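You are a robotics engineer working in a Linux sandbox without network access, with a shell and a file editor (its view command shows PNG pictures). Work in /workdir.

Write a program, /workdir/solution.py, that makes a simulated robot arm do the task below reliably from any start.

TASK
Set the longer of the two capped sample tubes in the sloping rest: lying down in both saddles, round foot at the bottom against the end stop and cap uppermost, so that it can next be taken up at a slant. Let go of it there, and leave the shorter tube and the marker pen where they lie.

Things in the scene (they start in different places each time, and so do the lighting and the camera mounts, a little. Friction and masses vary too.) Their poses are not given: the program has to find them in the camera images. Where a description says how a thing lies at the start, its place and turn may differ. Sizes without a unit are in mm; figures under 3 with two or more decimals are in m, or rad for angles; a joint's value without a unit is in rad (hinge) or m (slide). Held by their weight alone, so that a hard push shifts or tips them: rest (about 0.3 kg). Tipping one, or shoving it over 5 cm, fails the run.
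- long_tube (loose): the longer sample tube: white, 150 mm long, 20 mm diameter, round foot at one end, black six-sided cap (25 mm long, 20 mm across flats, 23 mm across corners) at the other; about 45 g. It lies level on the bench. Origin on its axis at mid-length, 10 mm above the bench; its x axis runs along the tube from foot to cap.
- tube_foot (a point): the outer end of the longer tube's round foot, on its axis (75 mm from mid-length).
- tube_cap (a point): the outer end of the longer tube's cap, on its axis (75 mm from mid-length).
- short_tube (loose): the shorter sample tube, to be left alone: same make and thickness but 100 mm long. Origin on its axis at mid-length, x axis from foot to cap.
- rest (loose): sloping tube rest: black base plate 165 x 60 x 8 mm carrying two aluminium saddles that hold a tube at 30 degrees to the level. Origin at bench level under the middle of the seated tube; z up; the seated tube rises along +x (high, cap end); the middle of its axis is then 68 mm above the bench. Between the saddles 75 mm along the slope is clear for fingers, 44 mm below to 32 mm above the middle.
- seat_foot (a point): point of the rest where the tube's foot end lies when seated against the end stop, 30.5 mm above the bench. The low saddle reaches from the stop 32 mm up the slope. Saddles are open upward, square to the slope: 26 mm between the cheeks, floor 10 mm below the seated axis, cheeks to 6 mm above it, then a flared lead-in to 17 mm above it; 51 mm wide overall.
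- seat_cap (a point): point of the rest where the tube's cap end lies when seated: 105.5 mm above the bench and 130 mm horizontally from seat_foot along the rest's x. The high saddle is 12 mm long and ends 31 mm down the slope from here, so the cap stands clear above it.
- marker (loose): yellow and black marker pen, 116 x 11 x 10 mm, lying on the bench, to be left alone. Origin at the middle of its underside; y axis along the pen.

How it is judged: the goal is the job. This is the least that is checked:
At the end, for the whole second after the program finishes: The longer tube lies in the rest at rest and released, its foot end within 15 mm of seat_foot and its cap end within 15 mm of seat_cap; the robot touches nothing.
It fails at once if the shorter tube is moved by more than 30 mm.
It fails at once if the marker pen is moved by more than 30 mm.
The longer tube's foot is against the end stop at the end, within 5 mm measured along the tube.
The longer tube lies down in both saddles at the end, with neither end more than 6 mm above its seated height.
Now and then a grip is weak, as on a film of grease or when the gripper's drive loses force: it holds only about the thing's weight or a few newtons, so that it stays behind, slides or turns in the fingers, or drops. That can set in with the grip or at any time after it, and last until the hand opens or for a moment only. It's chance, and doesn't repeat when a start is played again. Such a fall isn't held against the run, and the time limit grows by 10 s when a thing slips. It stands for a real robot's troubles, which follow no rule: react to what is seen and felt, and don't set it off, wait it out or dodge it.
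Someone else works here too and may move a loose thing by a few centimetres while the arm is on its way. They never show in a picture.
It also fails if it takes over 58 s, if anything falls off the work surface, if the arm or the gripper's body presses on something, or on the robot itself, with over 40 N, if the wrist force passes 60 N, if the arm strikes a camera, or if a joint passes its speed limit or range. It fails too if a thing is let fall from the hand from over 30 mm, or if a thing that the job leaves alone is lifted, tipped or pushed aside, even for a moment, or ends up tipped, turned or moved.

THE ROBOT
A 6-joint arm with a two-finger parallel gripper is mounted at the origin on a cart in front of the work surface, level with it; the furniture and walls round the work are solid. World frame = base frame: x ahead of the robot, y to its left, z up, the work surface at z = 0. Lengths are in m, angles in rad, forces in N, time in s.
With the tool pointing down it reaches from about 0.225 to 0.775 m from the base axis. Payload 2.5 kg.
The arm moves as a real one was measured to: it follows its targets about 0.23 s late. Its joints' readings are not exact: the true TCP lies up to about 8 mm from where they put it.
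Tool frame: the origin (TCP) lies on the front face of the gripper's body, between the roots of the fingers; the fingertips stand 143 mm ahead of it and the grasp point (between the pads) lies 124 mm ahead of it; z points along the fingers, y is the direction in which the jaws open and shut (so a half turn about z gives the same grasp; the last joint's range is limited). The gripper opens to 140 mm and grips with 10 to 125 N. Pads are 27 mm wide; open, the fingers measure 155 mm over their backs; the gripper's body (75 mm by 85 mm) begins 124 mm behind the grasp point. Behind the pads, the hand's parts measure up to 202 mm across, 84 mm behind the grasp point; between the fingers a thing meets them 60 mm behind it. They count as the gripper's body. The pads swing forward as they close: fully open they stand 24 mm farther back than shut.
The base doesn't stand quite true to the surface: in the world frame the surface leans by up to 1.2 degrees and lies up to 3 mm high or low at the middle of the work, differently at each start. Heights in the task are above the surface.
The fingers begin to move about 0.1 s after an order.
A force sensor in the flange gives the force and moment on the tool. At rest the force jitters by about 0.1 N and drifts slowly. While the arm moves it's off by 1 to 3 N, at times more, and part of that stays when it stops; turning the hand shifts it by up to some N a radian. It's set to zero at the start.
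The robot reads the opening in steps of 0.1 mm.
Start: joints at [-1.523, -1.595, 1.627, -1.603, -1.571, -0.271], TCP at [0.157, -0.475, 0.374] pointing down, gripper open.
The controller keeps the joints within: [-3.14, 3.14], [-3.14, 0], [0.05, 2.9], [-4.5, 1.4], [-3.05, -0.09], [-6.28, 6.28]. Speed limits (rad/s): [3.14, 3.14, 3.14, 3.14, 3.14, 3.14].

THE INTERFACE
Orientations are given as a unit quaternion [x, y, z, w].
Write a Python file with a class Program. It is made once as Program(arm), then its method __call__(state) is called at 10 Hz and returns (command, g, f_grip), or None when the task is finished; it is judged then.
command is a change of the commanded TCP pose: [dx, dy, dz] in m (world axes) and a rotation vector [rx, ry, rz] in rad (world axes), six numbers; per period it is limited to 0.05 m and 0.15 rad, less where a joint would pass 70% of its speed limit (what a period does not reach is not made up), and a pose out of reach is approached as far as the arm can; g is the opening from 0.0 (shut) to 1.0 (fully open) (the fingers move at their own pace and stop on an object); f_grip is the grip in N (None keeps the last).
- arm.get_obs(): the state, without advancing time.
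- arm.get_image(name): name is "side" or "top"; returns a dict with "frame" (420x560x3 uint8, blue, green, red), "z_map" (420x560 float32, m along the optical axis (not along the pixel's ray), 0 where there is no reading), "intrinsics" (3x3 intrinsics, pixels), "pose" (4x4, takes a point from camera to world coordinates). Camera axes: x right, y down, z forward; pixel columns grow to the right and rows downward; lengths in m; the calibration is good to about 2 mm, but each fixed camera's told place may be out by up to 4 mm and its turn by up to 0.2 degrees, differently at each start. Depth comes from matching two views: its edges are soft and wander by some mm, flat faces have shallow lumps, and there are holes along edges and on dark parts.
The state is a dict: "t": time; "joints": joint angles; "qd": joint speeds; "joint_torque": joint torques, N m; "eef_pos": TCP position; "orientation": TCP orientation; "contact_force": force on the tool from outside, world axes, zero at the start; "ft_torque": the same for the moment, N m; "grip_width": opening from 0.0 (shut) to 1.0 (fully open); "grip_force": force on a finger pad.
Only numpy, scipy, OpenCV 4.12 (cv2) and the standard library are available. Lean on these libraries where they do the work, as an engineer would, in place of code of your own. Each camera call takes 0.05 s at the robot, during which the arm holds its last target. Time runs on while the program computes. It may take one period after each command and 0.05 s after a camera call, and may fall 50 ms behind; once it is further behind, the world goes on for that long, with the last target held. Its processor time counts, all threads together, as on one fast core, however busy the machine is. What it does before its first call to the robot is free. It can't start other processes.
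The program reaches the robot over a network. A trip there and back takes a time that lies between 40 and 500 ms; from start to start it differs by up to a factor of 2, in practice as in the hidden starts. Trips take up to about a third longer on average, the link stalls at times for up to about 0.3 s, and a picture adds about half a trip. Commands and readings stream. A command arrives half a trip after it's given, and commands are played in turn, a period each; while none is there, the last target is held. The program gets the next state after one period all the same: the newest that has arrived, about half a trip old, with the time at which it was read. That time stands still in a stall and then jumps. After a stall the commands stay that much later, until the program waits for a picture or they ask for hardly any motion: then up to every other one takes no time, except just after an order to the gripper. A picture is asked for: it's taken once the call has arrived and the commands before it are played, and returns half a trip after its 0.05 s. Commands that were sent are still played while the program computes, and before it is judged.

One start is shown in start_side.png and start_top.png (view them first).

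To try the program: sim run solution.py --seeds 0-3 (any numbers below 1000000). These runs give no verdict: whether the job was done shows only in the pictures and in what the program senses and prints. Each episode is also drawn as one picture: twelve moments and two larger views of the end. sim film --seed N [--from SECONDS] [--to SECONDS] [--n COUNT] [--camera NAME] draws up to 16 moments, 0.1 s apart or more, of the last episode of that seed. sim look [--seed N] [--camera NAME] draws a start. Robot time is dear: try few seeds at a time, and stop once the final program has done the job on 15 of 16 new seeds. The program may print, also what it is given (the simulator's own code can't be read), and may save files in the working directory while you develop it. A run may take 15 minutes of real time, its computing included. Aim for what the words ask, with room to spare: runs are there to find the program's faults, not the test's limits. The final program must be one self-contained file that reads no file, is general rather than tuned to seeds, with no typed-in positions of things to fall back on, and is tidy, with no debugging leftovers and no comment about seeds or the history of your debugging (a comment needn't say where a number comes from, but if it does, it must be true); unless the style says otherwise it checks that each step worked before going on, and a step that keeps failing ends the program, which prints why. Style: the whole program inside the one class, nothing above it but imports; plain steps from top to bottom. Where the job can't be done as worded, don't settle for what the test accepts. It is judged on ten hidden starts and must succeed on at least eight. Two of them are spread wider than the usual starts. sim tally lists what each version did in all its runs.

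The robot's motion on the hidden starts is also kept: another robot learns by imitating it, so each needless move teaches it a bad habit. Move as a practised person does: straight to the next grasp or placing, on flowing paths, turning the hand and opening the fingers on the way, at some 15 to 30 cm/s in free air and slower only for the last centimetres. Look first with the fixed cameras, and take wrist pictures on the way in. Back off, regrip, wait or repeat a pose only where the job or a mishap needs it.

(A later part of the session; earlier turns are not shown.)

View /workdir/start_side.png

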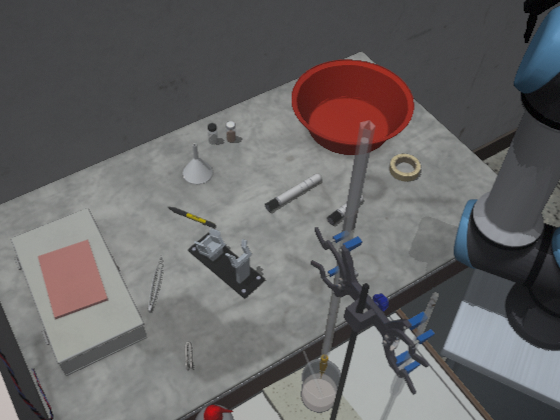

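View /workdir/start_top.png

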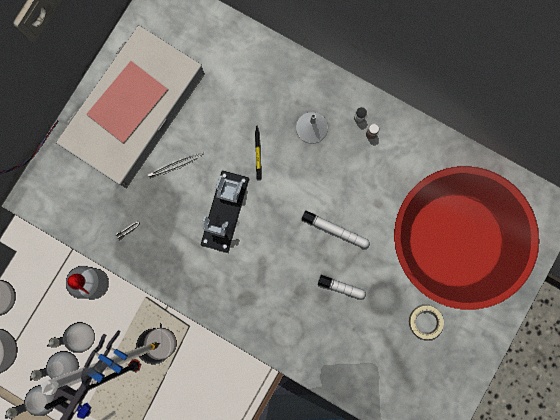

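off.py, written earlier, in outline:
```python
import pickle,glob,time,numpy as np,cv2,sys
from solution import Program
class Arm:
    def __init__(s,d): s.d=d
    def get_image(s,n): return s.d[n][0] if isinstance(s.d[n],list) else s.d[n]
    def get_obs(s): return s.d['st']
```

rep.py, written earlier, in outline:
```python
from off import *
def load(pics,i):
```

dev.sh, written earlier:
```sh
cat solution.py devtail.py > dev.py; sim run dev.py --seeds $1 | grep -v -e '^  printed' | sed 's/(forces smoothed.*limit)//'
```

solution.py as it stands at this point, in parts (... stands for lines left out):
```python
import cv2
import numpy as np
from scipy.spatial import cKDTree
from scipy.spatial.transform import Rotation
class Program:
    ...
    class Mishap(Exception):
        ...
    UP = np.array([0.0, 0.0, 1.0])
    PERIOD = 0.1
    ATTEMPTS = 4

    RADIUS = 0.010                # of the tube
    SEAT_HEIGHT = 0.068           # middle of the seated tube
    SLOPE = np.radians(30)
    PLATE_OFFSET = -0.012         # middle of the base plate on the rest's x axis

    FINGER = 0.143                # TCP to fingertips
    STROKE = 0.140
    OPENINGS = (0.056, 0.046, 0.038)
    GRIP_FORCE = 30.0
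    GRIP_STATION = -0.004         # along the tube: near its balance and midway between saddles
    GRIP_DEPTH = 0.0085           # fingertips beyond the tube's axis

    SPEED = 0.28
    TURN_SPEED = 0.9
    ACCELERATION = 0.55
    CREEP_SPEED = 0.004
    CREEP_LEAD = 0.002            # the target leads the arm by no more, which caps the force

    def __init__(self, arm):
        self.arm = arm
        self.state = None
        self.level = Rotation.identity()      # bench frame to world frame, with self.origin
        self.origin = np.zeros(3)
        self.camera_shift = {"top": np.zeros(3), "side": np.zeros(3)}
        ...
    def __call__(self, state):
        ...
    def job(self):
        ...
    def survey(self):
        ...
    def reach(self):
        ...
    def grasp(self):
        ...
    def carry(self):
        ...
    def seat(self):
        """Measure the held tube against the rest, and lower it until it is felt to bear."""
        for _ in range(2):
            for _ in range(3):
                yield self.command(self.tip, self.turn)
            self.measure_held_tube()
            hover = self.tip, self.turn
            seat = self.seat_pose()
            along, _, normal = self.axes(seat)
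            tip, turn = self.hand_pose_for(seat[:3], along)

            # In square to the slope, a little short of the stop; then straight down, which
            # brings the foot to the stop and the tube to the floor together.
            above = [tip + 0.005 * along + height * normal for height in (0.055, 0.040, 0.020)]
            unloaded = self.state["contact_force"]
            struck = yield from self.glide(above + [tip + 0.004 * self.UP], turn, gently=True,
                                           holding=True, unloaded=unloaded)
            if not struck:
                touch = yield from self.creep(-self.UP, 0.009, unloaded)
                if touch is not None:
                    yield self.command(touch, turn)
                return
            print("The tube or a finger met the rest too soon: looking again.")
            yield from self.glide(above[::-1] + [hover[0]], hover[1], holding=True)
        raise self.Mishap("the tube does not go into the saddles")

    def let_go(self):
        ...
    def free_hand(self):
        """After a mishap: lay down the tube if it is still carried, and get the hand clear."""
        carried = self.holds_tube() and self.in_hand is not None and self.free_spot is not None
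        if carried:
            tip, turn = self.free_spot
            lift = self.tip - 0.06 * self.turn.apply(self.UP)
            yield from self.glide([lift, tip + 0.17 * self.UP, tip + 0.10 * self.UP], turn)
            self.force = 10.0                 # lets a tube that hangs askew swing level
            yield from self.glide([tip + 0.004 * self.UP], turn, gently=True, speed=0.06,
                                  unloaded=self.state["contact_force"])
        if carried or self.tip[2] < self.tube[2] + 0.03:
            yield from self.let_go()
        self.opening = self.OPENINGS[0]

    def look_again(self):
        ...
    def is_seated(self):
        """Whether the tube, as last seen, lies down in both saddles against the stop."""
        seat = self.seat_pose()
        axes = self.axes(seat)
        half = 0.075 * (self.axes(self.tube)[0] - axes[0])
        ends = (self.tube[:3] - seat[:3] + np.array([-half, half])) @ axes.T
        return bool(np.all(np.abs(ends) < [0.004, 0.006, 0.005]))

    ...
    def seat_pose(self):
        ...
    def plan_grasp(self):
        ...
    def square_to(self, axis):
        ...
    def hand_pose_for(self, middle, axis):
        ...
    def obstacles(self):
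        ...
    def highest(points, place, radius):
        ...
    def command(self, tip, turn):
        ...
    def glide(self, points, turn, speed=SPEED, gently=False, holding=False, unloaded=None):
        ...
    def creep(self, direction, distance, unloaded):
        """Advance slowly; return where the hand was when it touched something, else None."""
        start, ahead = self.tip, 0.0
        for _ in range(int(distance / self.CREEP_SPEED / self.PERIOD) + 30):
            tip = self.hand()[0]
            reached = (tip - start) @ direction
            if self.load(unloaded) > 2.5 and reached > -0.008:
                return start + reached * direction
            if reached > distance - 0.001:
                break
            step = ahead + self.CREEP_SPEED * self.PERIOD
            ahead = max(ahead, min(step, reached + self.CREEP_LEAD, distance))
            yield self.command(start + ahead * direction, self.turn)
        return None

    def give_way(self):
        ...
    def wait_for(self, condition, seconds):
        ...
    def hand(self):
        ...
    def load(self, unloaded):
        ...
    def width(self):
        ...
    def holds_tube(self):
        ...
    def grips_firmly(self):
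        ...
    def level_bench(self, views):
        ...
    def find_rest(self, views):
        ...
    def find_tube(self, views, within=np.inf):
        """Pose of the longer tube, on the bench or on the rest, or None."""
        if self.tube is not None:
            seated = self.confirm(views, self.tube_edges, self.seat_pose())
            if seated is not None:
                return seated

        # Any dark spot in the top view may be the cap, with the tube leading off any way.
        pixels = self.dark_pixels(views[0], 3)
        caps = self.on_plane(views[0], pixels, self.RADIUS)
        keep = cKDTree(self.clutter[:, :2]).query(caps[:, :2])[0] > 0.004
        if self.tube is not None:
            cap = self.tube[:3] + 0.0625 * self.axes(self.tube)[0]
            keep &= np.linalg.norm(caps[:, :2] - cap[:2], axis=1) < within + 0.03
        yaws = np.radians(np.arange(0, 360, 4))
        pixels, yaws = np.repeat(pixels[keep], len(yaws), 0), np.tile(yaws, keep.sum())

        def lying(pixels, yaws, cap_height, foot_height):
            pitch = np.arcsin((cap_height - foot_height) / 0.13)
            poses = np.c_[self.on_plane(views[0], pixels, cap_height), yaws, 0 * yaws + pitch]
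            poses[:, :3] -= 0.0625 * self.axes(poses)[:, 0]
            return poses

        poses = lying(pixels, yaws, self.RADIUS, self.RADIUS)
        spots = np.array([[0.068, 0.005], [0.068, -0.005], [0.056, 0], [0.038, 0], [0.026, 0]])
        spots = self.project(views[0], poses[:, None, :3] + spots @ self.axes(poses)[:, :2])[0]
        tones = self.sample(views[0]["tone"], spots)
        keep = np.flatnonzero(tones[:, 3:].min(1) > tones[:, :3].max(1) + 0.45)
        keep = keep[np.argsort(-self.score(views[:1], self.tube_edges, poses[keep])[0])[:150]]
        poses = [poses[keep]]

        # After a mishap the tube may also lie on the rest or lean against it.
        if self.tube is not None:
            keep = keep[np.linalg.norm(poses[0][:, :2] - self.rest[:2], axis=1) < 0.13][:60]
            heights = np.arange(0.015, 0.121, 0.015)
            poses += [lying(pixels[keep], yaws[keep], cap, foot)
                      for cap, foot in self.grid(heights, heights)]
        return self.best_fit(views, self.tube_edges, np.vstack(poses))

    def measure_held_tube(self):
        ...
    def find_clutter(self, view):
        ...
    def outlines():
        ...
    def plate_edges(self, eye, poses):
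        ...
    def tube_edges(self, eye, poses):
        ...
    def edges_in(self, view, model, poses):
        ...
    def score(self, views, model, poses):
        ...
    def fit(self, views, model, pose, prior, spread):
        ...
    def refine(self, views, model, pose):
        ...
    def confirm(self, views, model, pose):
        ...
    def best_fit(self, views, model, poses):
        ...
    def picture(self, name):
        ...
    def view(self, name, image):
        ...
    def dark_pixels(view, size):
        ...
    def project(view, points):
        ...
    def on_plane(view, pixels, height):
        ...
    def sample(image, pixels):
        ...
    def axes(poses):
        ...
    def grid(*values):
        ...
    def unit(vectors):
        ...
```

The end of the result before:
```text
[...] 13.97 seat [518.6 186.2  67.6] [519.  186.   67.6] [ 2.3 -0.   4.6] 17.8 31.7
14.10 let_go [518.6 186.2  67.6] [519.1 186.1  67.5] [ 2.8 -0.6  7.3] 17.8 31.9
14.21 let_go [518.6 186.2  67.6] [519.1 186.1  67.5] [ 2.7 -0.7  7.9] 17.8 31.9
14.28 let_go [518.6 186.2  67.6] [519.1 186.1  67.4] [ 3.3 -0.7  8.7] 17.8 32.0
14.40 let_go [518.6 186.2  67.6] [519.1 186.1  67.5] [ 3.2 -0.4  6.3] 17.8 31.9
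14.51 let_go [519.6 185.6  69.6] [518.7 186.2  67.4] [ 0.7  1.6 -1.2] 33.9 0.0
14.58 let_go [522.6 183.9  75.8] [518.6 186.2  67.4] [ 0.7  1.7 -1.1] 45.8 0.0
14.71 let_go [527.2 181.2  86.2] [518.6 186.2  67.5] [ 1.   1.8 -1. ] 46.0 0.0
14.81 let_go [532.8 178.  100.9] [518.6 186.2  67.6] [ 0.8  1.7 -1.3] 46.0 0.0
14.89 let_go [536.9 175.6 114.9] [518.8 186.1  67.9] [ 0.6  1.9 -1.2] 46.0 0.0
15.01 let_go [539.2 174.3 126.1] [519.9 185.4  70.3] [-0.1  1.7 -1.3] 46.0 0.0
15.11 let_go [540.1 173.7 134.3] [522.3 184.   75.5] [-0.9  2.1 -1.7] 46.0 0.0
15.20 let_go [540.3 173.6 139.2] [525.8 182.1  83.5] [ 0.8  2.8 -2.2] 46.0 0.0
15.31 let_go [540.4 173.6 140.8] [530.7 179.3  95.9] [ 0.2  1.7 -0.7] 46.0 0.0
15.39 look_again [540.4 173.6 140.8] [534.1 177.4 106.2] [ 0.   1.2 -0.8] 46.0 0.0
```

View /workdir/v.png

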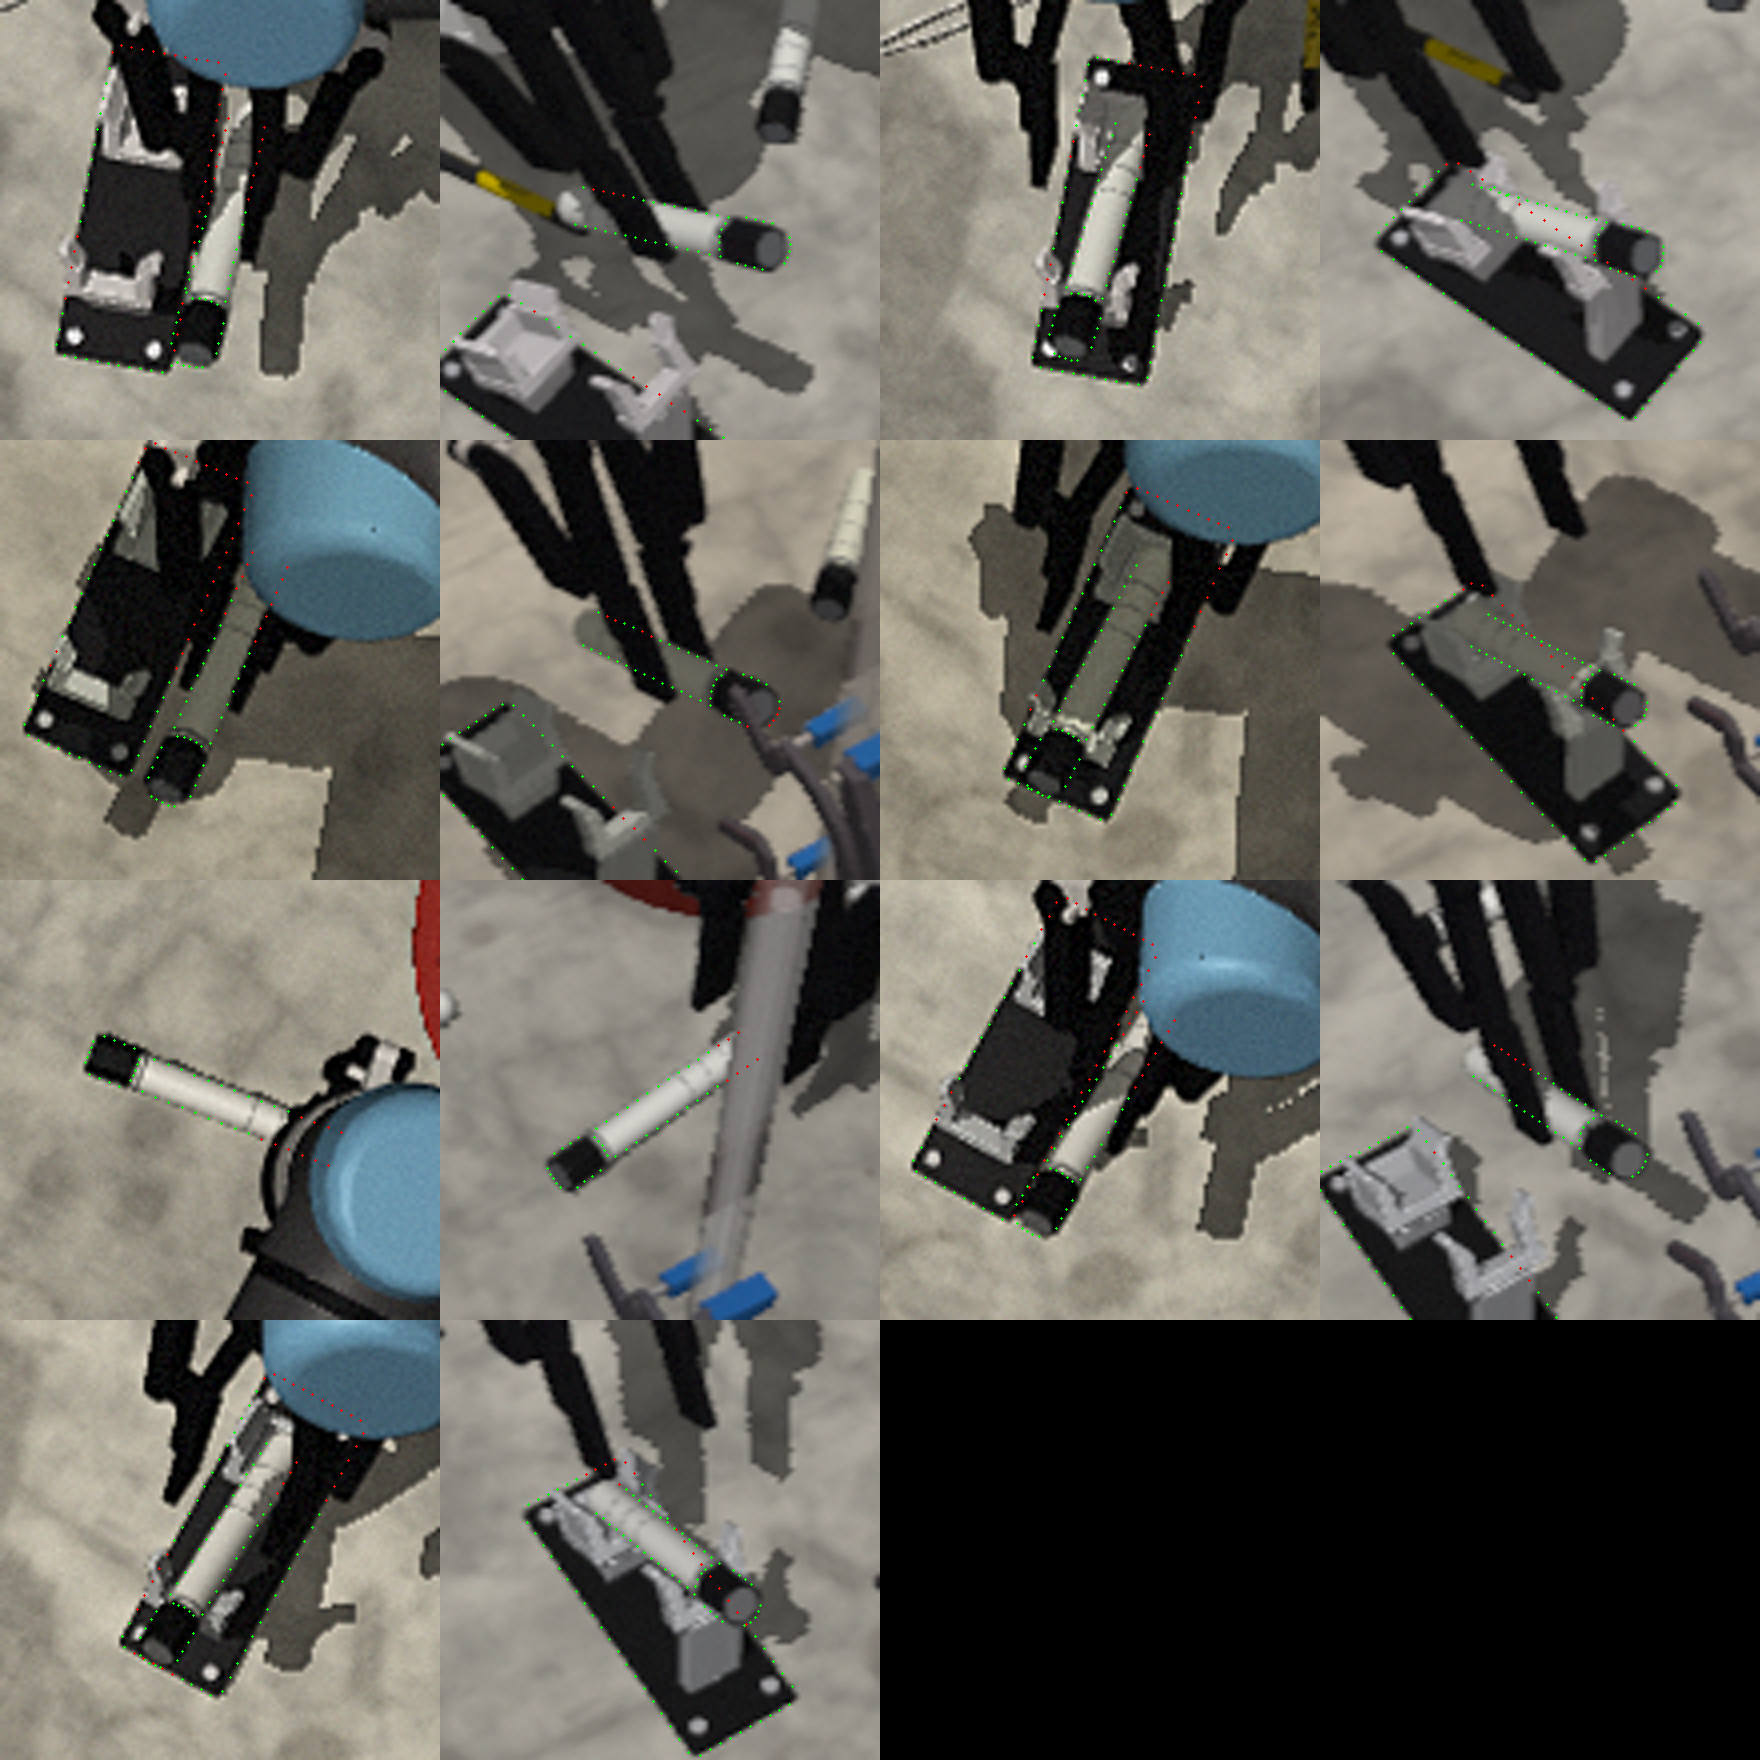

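```bash
cd /workdir; cat > cal.py <<'E'
from off import *
acc=[]
for f in sorted(glob.glob('data/g*.pkl')):
    d=pickle.load(open(f,'rb'));p=Program(Arm(d));p.state=d['st'];p.survey();v=p.picture('top')
    seat=p.seat_pose();A=p.axes(seat)
    s=np.arange(-.09,.06,.0005)
    P=seat[:3]+p.grid(s,np.linspace(-.008,.008,9),[-.01])@A
    g=p.sample(v['grey'],p.project(v,P.reshape(len(s),9,3))[0]).mean(1);acc.append(g/g.max());G=np.gradient(g)
    w=lambda c,sg:(lambda m:s[m][np.argmax(sg*G[m])]*1e3)(abs(s-c)<.006)
    print(w(-.043,-1)+43,w(.032,1)-32,w(.044,-1)-44,w(-.075,1)+75)
E
OMP_NUM_THREADS=1 python3 cal.py
```

```text
-4.499999999999957 -4.499999999999893 -1.4999999999998792 -5.499999999999986
0.5000000000000426 -3.9999999999998934 0.5000000000001208 -4.999999999999986
4.263256414560601e-14 -4.499999999999893 -0.4999999999998792 -3.499999999999986
-0.9999999999999574 -4.499999999999893 -2.999999999999879 -4.999999999999986
-0.9999999999999574 -3.9999999999998934 -1.4999999999998792 -4.499999999999986
-0.49999999999995737 -4.999999999999893 -1.9999999999998792 -5.499999999999986
-2.4999999999999574 -3.9999999999998934 -1.9999999999998792 -4.499999999999986
-1.4999999999999574 -3.9999999999998934 -2.499999999999879 -4.499999999999986
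-0.9999999999999574 -4.999999999999893 -0.9999999999998792 -4.999999999999986
-1.4999999999999574 -3.9999999999998934 -2.499999999999879 -4.499999999999986
-4.499999999999957 -4.999999999999893 -4.999999999999879 -4.499999999999986
-0.49999999999995737 -4.499999999999893 1.2079226507921703e-13 -5.499999999999986
```

```bash
cd /workdir; python3 - <<'E'
s=open('solution.py').read()
s=s.replace("PLATE_OFFSET = -0.012 ","PLATE_OFFSET = -0.0095")
s=s.replace("    CREEP_LEAD = 0.002            # the target leads the arm by no more, which caps the force\n","")
s=s.replace('''"""Advance slowly; return where the hand was when it touched something, else None."""
        start, ahead = self.tip, 0.0
        for _ in range(int(distance / self.CREEP_SPEED / self.PERIOD) + 30):
''','''"""Advance slowly; return where the hand was when it touched something, else None.

        The target leads the arm by a small amount at most, which caps the force however late
        the readings are. The arm is stiffer near its base, so the lead is smaller there.
        """
        lead = np.clip(0.0055 * (self.tip[:2] @ self.tip[:2]), 0.0009, 0.002)
        start, ahead = self.tip, 0.0
        for _ in range(int(10 * distance / lead) + 20):
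''').replace("min(step, reached + self.CREEP_LEAD, distance)","min(step, max(reached, 0) + lead, distance)")
s=s.replace('''        return bool(np.all(np.abs(ends) < [0.004, 0.006, 0.005]))
''','''        return bool(np.all(np.abs(ends) < [0.004, 0.006, 0.005]))
''')
s=s.replace('''            seated = self.confirm(views, self.tube_edges, self.seat_pose())
            if seated is not None:
                return seated
''','''            seated = self.confirm(views, self.tube_edges, self.seat_pose())
            if seated is not None:
                return seated
''')
s=s.replace("tip + 0.004 * self.UP], turn, gently=True,\n","tip + 0.005 * self.UP], turn, gently=True,\n").replace("self.creep(-self.UP, 0.009","self.creep(-self.UP, 0.010")
open('solution.py','w').write(s)
E
sh dev.sh 3-10
```

```text
seed 3: ran (22.54 s, 0.48 s of it while the program computed)
  peaks : {'wrist_N': 23.17, 'joint_speed': 0.25}; upsets: ['long_tube was moved 25 mm at 3.3 s']
    id 465_217
    herr -0.2 tube [517.6   7.5  10.   95.5  -0. ]
    inhand [-3.9 -0.1 -7.6] [-1.    -0.004  0.003] end dz 2.2
    ends [[-2.1, 1.1, 1.3], [-2.1, -1.8, -0.4]] rest moved [-0.1 -0.1 -0.2]
    Done: the tube lies in the rest.
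     reach@0.0 grasp@3.9 carry@11.6 seat@13.7 let_go@18.5 look_again@20.0 end@20.0
seed 4: ran (49.15 s, 0.98 s of it while the program computed)
  peaks : {'wrist_N': 18.45, 'joint_speed': 0.37}
    id 481_204
    herr 7.3 tube [484.3 -20.7  10.   67.7  -0. ]
    inhand [-6.7 -2.7 -7.4] [-1.    -0.006  0.001] end dz 3.0
    ends [[-0.8, 2.6, 6.7], [-0.9, -0.6, 1.1]] rest moved [-0.1 -0.1 -0.2]
    herr 7.3 tube [483.8 202.6  70.5 149.   26.7]
    inhand [-2.7 -2.6 -8.1] [-1.    -0.003 -0.001] end dz 7.1
    ends [[-0.9, 2.5, 7.9], [-1.1, -0.4, 0.9]] rest moved [-0.7  0.2  0.1]
    herr 7.3 tube [483.5 202.6  70.8 149.2  25.9]
    inhand [-3.1 -2.7 -8.2] [-1.    -0.004 -0.   ] end dz 7.7
    ends [[-0.9, 2.9, 6.2], [-1.0, -0.3, 0.7]] rest moved [-0.6  0.4  0.4]
    herr 7.3 tube [482.6 203.2  70.3 149.5  26.3]
    inhand [-3.2 -3.1 -8.5] [-1.    -0.003  0.   ] end dz 7.2
    ends [[-0.5, 2.7, 7.7], [-0.7, 0.3, 1.2]] rest moved [-0.6  0.3 -0.3]
    Stopped: the tube is not seated after 4 attempts.
     reach@0.0 grasp@3.7 carry@7.2 seat@9.6 let_go@13.4 look_again@14.8 reach@14.8 grasp@16.4 carry@20.1 seat@21.2 let_go@24.1 look_again@25.4 reach@25.4 grasp@27.0 carry@30.6 seat@31.6 let_go@34.7 look_again@36.1 reach@36.1 grasp@37.8 carry@41.5 seat@42.6 let_go@45.5 look_again@46.9 end@46.9
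seed 5: ran (19.85 s, 0.64 s of it while the program computed)
  peaks : {'wrist_N': 22.84, 'joint_speed': 0.3}
    id 534_235
    herr 0.9 tube [536.  -48.5  10.   84.2   0. ]
    inhand [-3.2 -3.3 -7.6] [-1.    -0.004  0.003] end dz 2.7
    ends [[0.5, 1.7, -0.6], [0.4, -1.3, 2.0]] rest moved [ 0.1  0.  -0.2]
    Done: the tube lies in the rest.
     reach@0.0 grasp@4.0 carry@9.9 seat@12.3 let_go@16.1 look_again@17.5 end@17.5
seed 6: ran (46.65 s, 1.48 s of it while the program computed)
  peaks : {'wrist_N': 20.12, 'joint_speed': 0.31}
    id 444_197
    herr 5.4 tube [445.8 -55.6  10.   84.6   0. ]
    inhand [-12.8  -1.9  -8. ] [-0.965  0.008 -0.263] end dz 10.1
    ends [[48.7, 74.5, -30.4], [3.7, -11.7, 33.1]] rest moved [-1.4  1.7 -0.6]
    Mishap: the fingers struck something on the way down.
    ends [[-107.9, -1.6, 31.4], [-109.9, 1.2, 6.7]] rest moved [-1.3  1.6 -0.4]
    herr 5.4 tube [507.3 117.7  29.2 129.3  20.9]
    inhand [-6.4 -1.2 -8.8] [-0.991 -0.021 -0.134] end dz 5.8
    ends [[-1.4, -0.3, 6.1], [-1.5, 0.0, -0.2]] rest moved [ 0.1 -0.2 -0. ]
    herr 5.4 tube [445.2 196.7  69.5 128.1  26.4]
    inhand [ -3.7  -0.6 -12.4] [-0.998 -0.016  0.067] end dz 8.0
    ends [[-0.6, -1.5, 5.7], [-0.7, -0.5, 1.2]] rest moved [-0.7  0.5 -0.2]
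    Stopped: the tube is not seated after 4 attempts.
     reach@0.0 grasp@3.5 carry@8.0 seat@9.9 let_go@13.0 look_again@14.5 reach@14.5 grasp@17.2 free_hand@20.5 look_again@20.5 reach@20.5 grasp@22.6 carry@26.4 seat@27.9 let_go@31.2 look_again@32.7 reach@32.7 grasp@34.5 carry@38.5 seat@39.6 let_go@42.8 look_again@44.2 end@44.2
seed 7: ran (44.67 s, 0.91 s of it while the program computed)
  peaks : {'wrist_N': 25.69, 'joint_speed': 0.31}
    id 523_170
    herr 3.2 tube [600.3   5.2  10.   76.4   0. ]
    inhand [-5.  -3.  -6.6] [-0.996 -0.021 -0.086] end dz 3.6
    ends [[-1.3, -0.6, 9.5], [-1.8, 0.4, -1.7]] rest moved [-0.2 -0.1 -0.3]
    herr 3.2 tube [526.7 167.7  69.5 136.7  24.7]
    inhand [-4.8 -2.4 -4.7] [-0.995 -0.01  -0.095] end dz -1.3
    ends [[-0.9, -0.7, 6.0], [-1.0, -0.6, -0.2]] rest moved [-0.2 -0.1 -0.1]
    herr 3.2 tube [526.4 168.9  69.7 135.9  26.9]
    inhand [-3.1 -2.1 -8.4] [-0.998 -0.017  0.065] end dz 7.1
    ends [[-1.0, -1.6, 3.5], [-1.0, -0.0, 0.6]] rest moved [-0.5  0.4 -0.1]
    Done: the tube lies in the rest.
     reach@0.0 grasp@4.0 carry@9.0 seat@11.1 let_go@15.0 look_again@16.4 reach@16.4 grasp@18.4 carry@22.2 seat@23.3 let_go@29.2 look_again@30.6 reach@30.6 grasp@32.4 carry@36.3 seat@37.4 let_go@40.6 look_again@42.0 end@42.0
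seed 8: ran (53.54 s, 1.17 s of it while the program computed)
  peaks : {'wrist_N': 45.59, 'joint_speed': 0.31}; upsets: ['long_tube was moved 16 mm at 3.6 s']
    id 501_114
    herr 3.5 tube [454.3 -64.8  10.   97.1   0. ]
    inhand [-3.2  1.7 -8.2] [-1.    -0.004  0.002] end dz 2.0
    ends [[0.3, 2.2, 9.2], [-0.0, -2.9, 0.5]] rest moved [-0.  -0.1 -0.1]
    herr 3.5 tube [503.3 113.3  73.2 128.6  28.5]
    inhand [  0.    2.9 -11.7] [-0.99  -0.056  0.131] end dz 11.1
    ends [[0.6, -0.7, 10.1], [0.3, 0.2, 1.2]] rest moved [-0.6  2.4  1.8]
    herr 3.5 tube [502.3 115.3  74.6 131.8  28.7]
    inhand [-12.7   2.5  -9.6] [-0.97   0.012 -0.241] end dz 11.8
    ends [[-111.5, 2.0, 45.7], [-117.8, -0.9, 2.7]] rest moved [-2.   3.  -0.9]
    herr 3.5 tube [570.2  34.1  31.  127.9  13.1]
    Mishap: the tube slipped from the fingers.
    ends [[-111.7, 6.3, 47.8], [-119.3, -2.1, 1.4]] rest moved [-2.1  3.  -0.9]
    Stopped: the tube is not seated after 4 attempts.
     reach@0.0 grasp@3.8 carry@10.3 seat@12.0 let_go@16.7 look_again@18.1 reach@18.1 grasp@19.9 carry@24.2 seat@25.2 let_go@28.4 look_again@29.9 reach@29.9 grasp@31.7 carry@35.6 seat@36.6 let_go@39.8 look_again@41.2 reach@43.8 grasp@46.0 carry@50.0 free_hand@50.8 look_again@50.8 end@50.8
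seed 9: ran (59.89 s, 0.97 s of it while the program computed)
  peaks : {'wrist_N': 49.5, 'joint_speed': 0.29}; upsets: ['long_tube was moved 22 mm at 4.3 s']
    id 566_232
    herr 4.7 tube [647.2  10.1  10.  127.9  -0. ]
    inhand [-3.3 -5.9 -8.3] [-1.     0.002  0.002] end dz 3.2
    ends [[-0.0, -0.4, 9.8], [-0.2, 1.3, 1.7]] rest moved [-0.   0.1  0.1]
    herr 4.7 tube [568.7 230.   71.9 132.4  25.6]
    inhand [-5.8 -5.6 -6.4] [-0.994 -0.035 -0.105] end dz 2.2
    ends [[-0.1, 0.1, 8.8], [-0.3, 0.9, 1.7]] rest moved [0. 0. 0.]
    herr 4.7 tube [570.8 232.6  72.1 132.   26.8]
    inhand [-13.4  -7.9 -11.8] [-0.969  0.016 -0.245] end dz 10.7
    ends [[-118.6, -0.2, 45.6], [-123.5, 0.8, 7.7]] rest moved [-1.   0.8 -0.2]
    herr 4.7 tube [649.5 149.8  30.7 133.9  15.2]
    inhand [-3.7 -5.4 -7.6] [-1.     0.003  0.001] end dz 3.8
    ends [[0.1, 1.2, 5.8], [-0.1, -3.3, 1.2]] rest moved [-0.  0. -0.]
    Stopped: the tube is not seated after 4 attempts.
     reach@0.0 grasp@4.5 carry@9.6 seat@11.4 let_go@15.4 look_again@16.9 reach@16.9 grasp@18.8 carry@22.8 seat@23.8 let_go@28.5 look_again@30.0 reach@30.0 grasp@31.9 carry@35.8 seat@36.9 let_go@40.2 look_again@41.7 reach@44.3 grasp@46.6 carry@50.5 seat@52.0 let_go@55.9 look_again@57.3 end@57.3
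seed 10: ran (19.25 s, 0.37 s of it while the program computed)
  peaks : {'wrist_N': 17.09, 'joint_speed': 0.41}
    id 586_163
    herr 5.8 tube [436.9 -79.   10.   59.7   0. ]
    inhand [ 5.2 -5.5 -7.4] [-1.    -0.003  0.002] end dz 2.3
    ends [[-0.1, -0.9, -1.9], [-0.2, 0.1, 1.8]] rest moved [-0.1  0.4  0. ]
    Done: the tube lies in the rest.
     reach@0.0 grasp@3.6 carry@8.3 seat@10.9 let_go@15.3 look_again@16.8 end@16.8
seed 3 drawn, picture: /workdir/pics/film_27_3.png
seed 4 drawn, picture: /workdir/pics/film_27_4.png
seed 5 drawn, picture: /workdir/pics/film_27_5.png
seed 6 drawn, picture: /workdir/pics/film_27_6.png
seed 7 drawn, picture: /workdir/pics/film_27_7.png
seed 8 drawn, picture: /workdir/pics/film_27_8.png
seed 9 drawn, picture: /workdir/pics/film_27_9.png
seed 10 drawn, picture: /workdir/pics/film_27_10.png
8 run
```

```bash
cd /workdir; export OMP_NUM_THREADS=1; cat > rep2.py <<'E'
from rep import *
T=[]
for a in sys.argv[1:]:
    id,ph,k=a.split(':');pics=pickle.load(open('data/r%s.pkl'%id,'rb'))
    i=[i for i,x in enumerate(pics) if x['ph']==ph and x['n']=='top'][int(k)]
    p,grp=load(pics,i);vs=[p.view(g['n'],g['im']) for g in grp]
    if ph=='seat':
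        try: p.measure_held_tube()
        except p.Mishap as m: print(m)
        tube=held(p)
    else:
        p.rest=p.find_rest(vs);tube=p.find_tube(vs)
    print(a,None if tube is None else tube*U,[np.ravel(p.score([v],p.tube_edges,x[None])) for x in (tube,p.seat_pose()) for v in vs if x is not None])
    T.append(draw(p,zip(vs,[cv2.convertScaleAbs(g['im']['frame'],alpha=1.3) for g in grp]),[(p.tube_edges,tube)],5,45,(p.rest if tube is None else tube)[:3]))
if len(T)%2:T.append(0*T[0])
cv2.imwrite('v.png',np.vstack([np.hstack(T[i:i+2]) for i in range(0,len(T),2)]))
E
python3 rep2.py 481_204:look_again:0 523_170:look_again:0 501_114:look_again:0 566_232:look_again:0 444_197:seat:0 523_170:seat:0 501_114:seat:2 566_232:seat:2
```

View /workdir/v.png

```text
481_204:look_again:0 [483.2 202.4  70.9 148.1  27.8] [array([43., 43.]), array([43.4, 48. ]), array([45., 45.]), array([41.6, 48. ])]
523_170:look_again:0 [526.3 167.7  70.6 136.4  25.7] [array([43.4, 44. ]), array([35.5, 48. ]), array([40.7, 42. ]), array([35.9, 48. ])]
501_114:look_again:0 [503.4 112.4  72.3 127.3  26.6] [array([47.3, 48. ]), array([27.1, 48. ]), array([46., 48.]), array([29.8, 48. ])]
566_232:look_again:0 [568.2 230.5  72.9 132.7  26.9] [array([40., 40.]), array([33.8, 48. ]), array([39., 41.]), array([32.5, 48. ])]
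444_197:seat:0 [393.9 166.9 127.  129.6  45.2] [array([33., 37.]), array([ 8.8, 11. ]), array([-2.9, 40. ]), array([-4.7, 48. ])]
523_170:seat:0 [483.3 130.  121.8 135.   34.9] [array([41., 41.]), array([36.1, 43. ]), array([ 4.1, 40. ]), array([-11.3,  48. ])]
501_114:seat:2 [538.6 160.6 129.1 132.1  44. ] [array([37.8, 41. ]), array([24.9, 48. ]), array([16.7, 48. ]), array([-10.5,  48. ])]
566_232:seat:2 [524.4 206.5 131.6 133.   44.2] [array([35., 39.]), array([19.1, 46. ]), array([ 8.1, 38. ]), array([-4.9, 48. ])]
```

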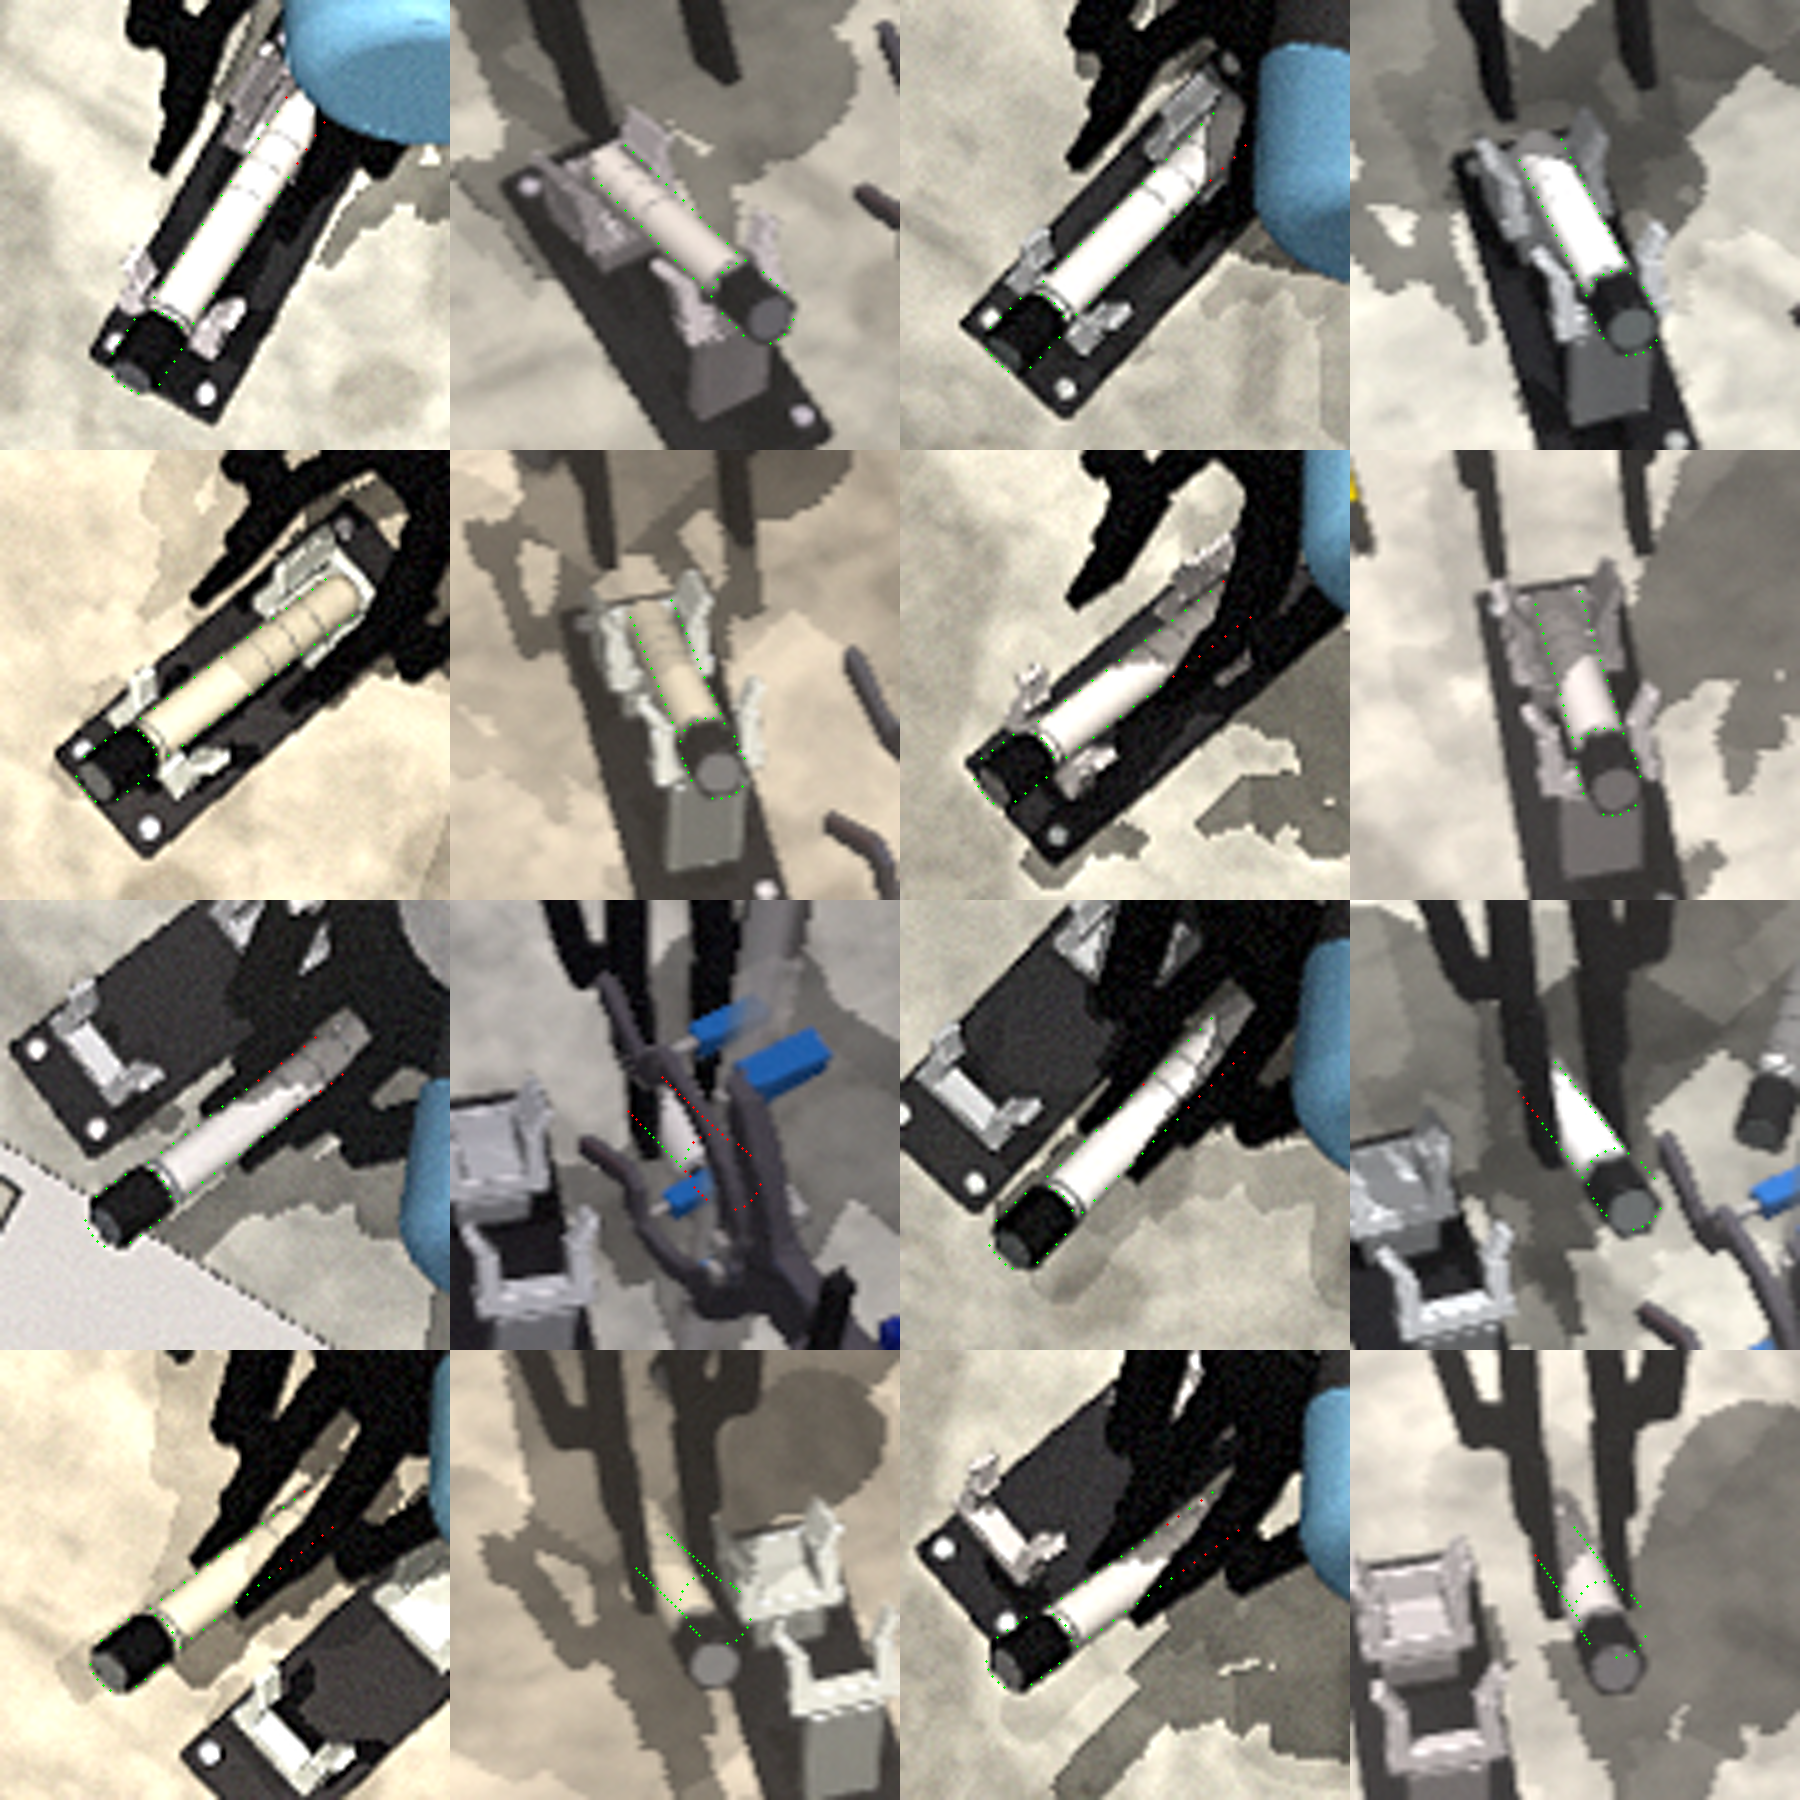

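```bash
cd /workdir; export OMP_NUM_THREADS=1; cat > st.py <<'E'
from rep import *
import re
H={'578_223':5.2,'500_164':5.2,'528_190':3.1,'465_217':-.2,'481_204':7.3,'534_235':.9,'444_197':5.4,'523_170':3.2,'501_114':3.5,'566_232':4.7,'586_163':5.8}
R=[]
for id,h in H.items():
    pics=pickle.load(open('data/r%s.pkl'%id,'rb'));p,g=load(pics,2);o=[]
    for k in (0,1):
        v=p.view(pics[k]['n'],pics[k]['im']);P=v['points'][v['reachable']];P=P[np.linalg.norm(P[:,:2]-p.tube[:2],axis=1)<.15];o.append(np.median(P[abs(P[:,2])<.02,2])*1e3)
    R.append([h,*o,*(p.tube[:2]*1e3),*p.camera_shift['top'][:2]*1e3,*p.level.as_rotvec()[:2]*1e3]);print(id,np.array(R[-1]))
print(np.corrcoef(np.array(R).T)[0].round(2).tolist())
for id,t in (('528_190',3.2),('465_217',3.3),('501_114',3.6),('566_232',4.3)):
    pics=pickle.load(open('data/r%s.pkl'%id,'rb'));tube=pics[2]['snap']['tube'][:3]*1e3
    L=[l for l in open('data/r%s.txt'%id)];l=min(L,key=lambda l:abs(float(l.split()[0])-t));q=np.array(re.findall(r'\[(.*?)\]',l)[1].split(),float)
    print(id,l.split()[0],q-tube,np.linalg.norm(q-tube),pics[2]['st']['t'])
E
python3 st.py
```

```text
578_223 [  5.2   4.8  -2.5 466.7 -75.1  -2.6   1.7  10.7  -0.8]
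500_164 [  5.2  -3.    2.3 589.3 -21.4   1.   -3.2  -1.9  15.2]
528_190 [  3.1  -5.1  -2.6 456.9 -42.9   0.7   2.4  14.4  -7.7]
465_217 [ -0.2  -2.6  -0.3 530.5 -13.9   0.3   0.9   0.9 -20.5]
481_204 [  7.3   4.   -1.4 485.3 -20.5   1.7  -1.1  -4.9  11.4]
534_235 [  0.9  -0.3   4.8 535.4 -47.3   0.4   0.5  15.6  -1.4]
444_197 [  5.4   5.9   3.6 445.3 -55.3   0.7   1.    1.7  10.7]
523_170 [  3.2   0.4  -0.4 600.9   5.5  -0.6   0.5  15.3 -10.8]
501_114 [  3.5  -2.8   4.4 445.  -77.9   0.5  -3.1  -5.2   5.7]
566_232 [  4.7   5.5  -4.3 663.3  19.7  -2.8   2.4  -7.9  13.5]
586_163 [  5.8   1.3   1.3 438.1 -78.   -0.3   1.5   9.6  13.4]
[1.0, 0.56, -0.21, -0.18, -0.14, -0.01, -0.14, -0.34, 0.79]
528_190 3.17 [ -73.2 -109.6  149.1] 199.02025550688387 3.9167
465_217 3.30 [-135.4 -174.8  182. ] 286.40784922278704 4.475
501_114 3.62 [ -70.6 -103.7  144.8] 191.56221577266064 4.3917
566_232 4.32 [-94.5 -98.6 128.2] 187.29567649253218 5.1167
```

```bash
cd /workdir; export OMP_NUM_THREADS=1; cat > st2.py <<'E'
from rep import *
import re,json
H={'578_223':5.2,'500_164':5.2,'528_190':3.1,'465_217':-.2,'481_204':7.3,'534_235':.9,'444_197':5.4,'523_170':3.2,'501_114':3.5,'566_232':4.7,'586_163':5.8}
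R=[]
for id,h in H.items():
    pics=pickle.load(open('data/r%s.pkl'%id,'rb'));p,g=load(pics,2)
    top=p.view('top',pics[0]['im']);side=p.view('side',pics[1]['im']);aim=p.on_plane(top,top['K'][None,:2,2],0)[0]
    zw=lambda x,y:(p.level.apply([x,y,0])+p.origin)[2]*1e3
    o=[np.median((lambda P:P[(abs(P[:,2])<.02)&(np.linalg.norm(P[:,:2]-aim[:2],axis=1)<.25),2])(v['points'][v['reachable']]))*1e3 for v in(top,side)]
    z0=zw(*aim[:2]);R.append([h+z0,o[0]+z0,o[1]+z0,*p.level.as_rotvec()[:2]*1e3]);print(aim*1e3,np.array(R[-1]))
R=np.array(R);print(R[:,0].mean(),R[:,0].std(ddof=1),np.corrcoef(R.T)[0].round(2).tolist())
for w in(0,.15,.25,.4,.6):r=R[:,0]-w*R[:,1:3].mean(1);print(w,r.mean(),r.std(ddof=1))
E
python3 st2.py
```

```text
[605.1  93.2   0. ] [ 6.5  5.9 -1.  10.7 -0.8]
[575.8  68.    0. ] [ 3.9 -4.1  1.5 -1.9 15.2]
[591.3  81.5   0. ] [ 3.6 -4.5 -2.1 14.4 -7.7]
[587.5  81.3   0. ] [  1.   -1.6   0.5   0.9 -20.5]
[615.9  67.1   0. ] [ 6.2  2.8 -2.1 -4.9 11.4]
[598.7  76.3   0. ] [ 2.8  1.1  6.6 15.6 -1.4]
[587.2  71.1   0. ] [ 6.3  7.   4.9  1.7 10.7]
[582.7  54.6   0. ] [  4.9   1.9   1.7  15.3 -10.8]
[602.2  65.4   0. ] [ 2.9 -2.7  3.8 -5.2  5.7]
[596.1  97.5   0. ] [ 3.1  3.9 -4.5 -7.9 13.5]
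[590.9  58.1   0. ] [ 5.3  0.   0.5  9.6 13.4]
4.208395098737285 1.7613303247579704 [1.0, 0.61, -0.08, 0.13, 0.46]
0 4.208395098737285 1.7613303247579704
0.15 4.076293082987237 1.6403266148979154
0.25 3.988225072487204 1.6052461163613836
0.4 3.856123056737157 1.6269171076349958
0.6 3.6799870357370916 1.7860006497321912
```

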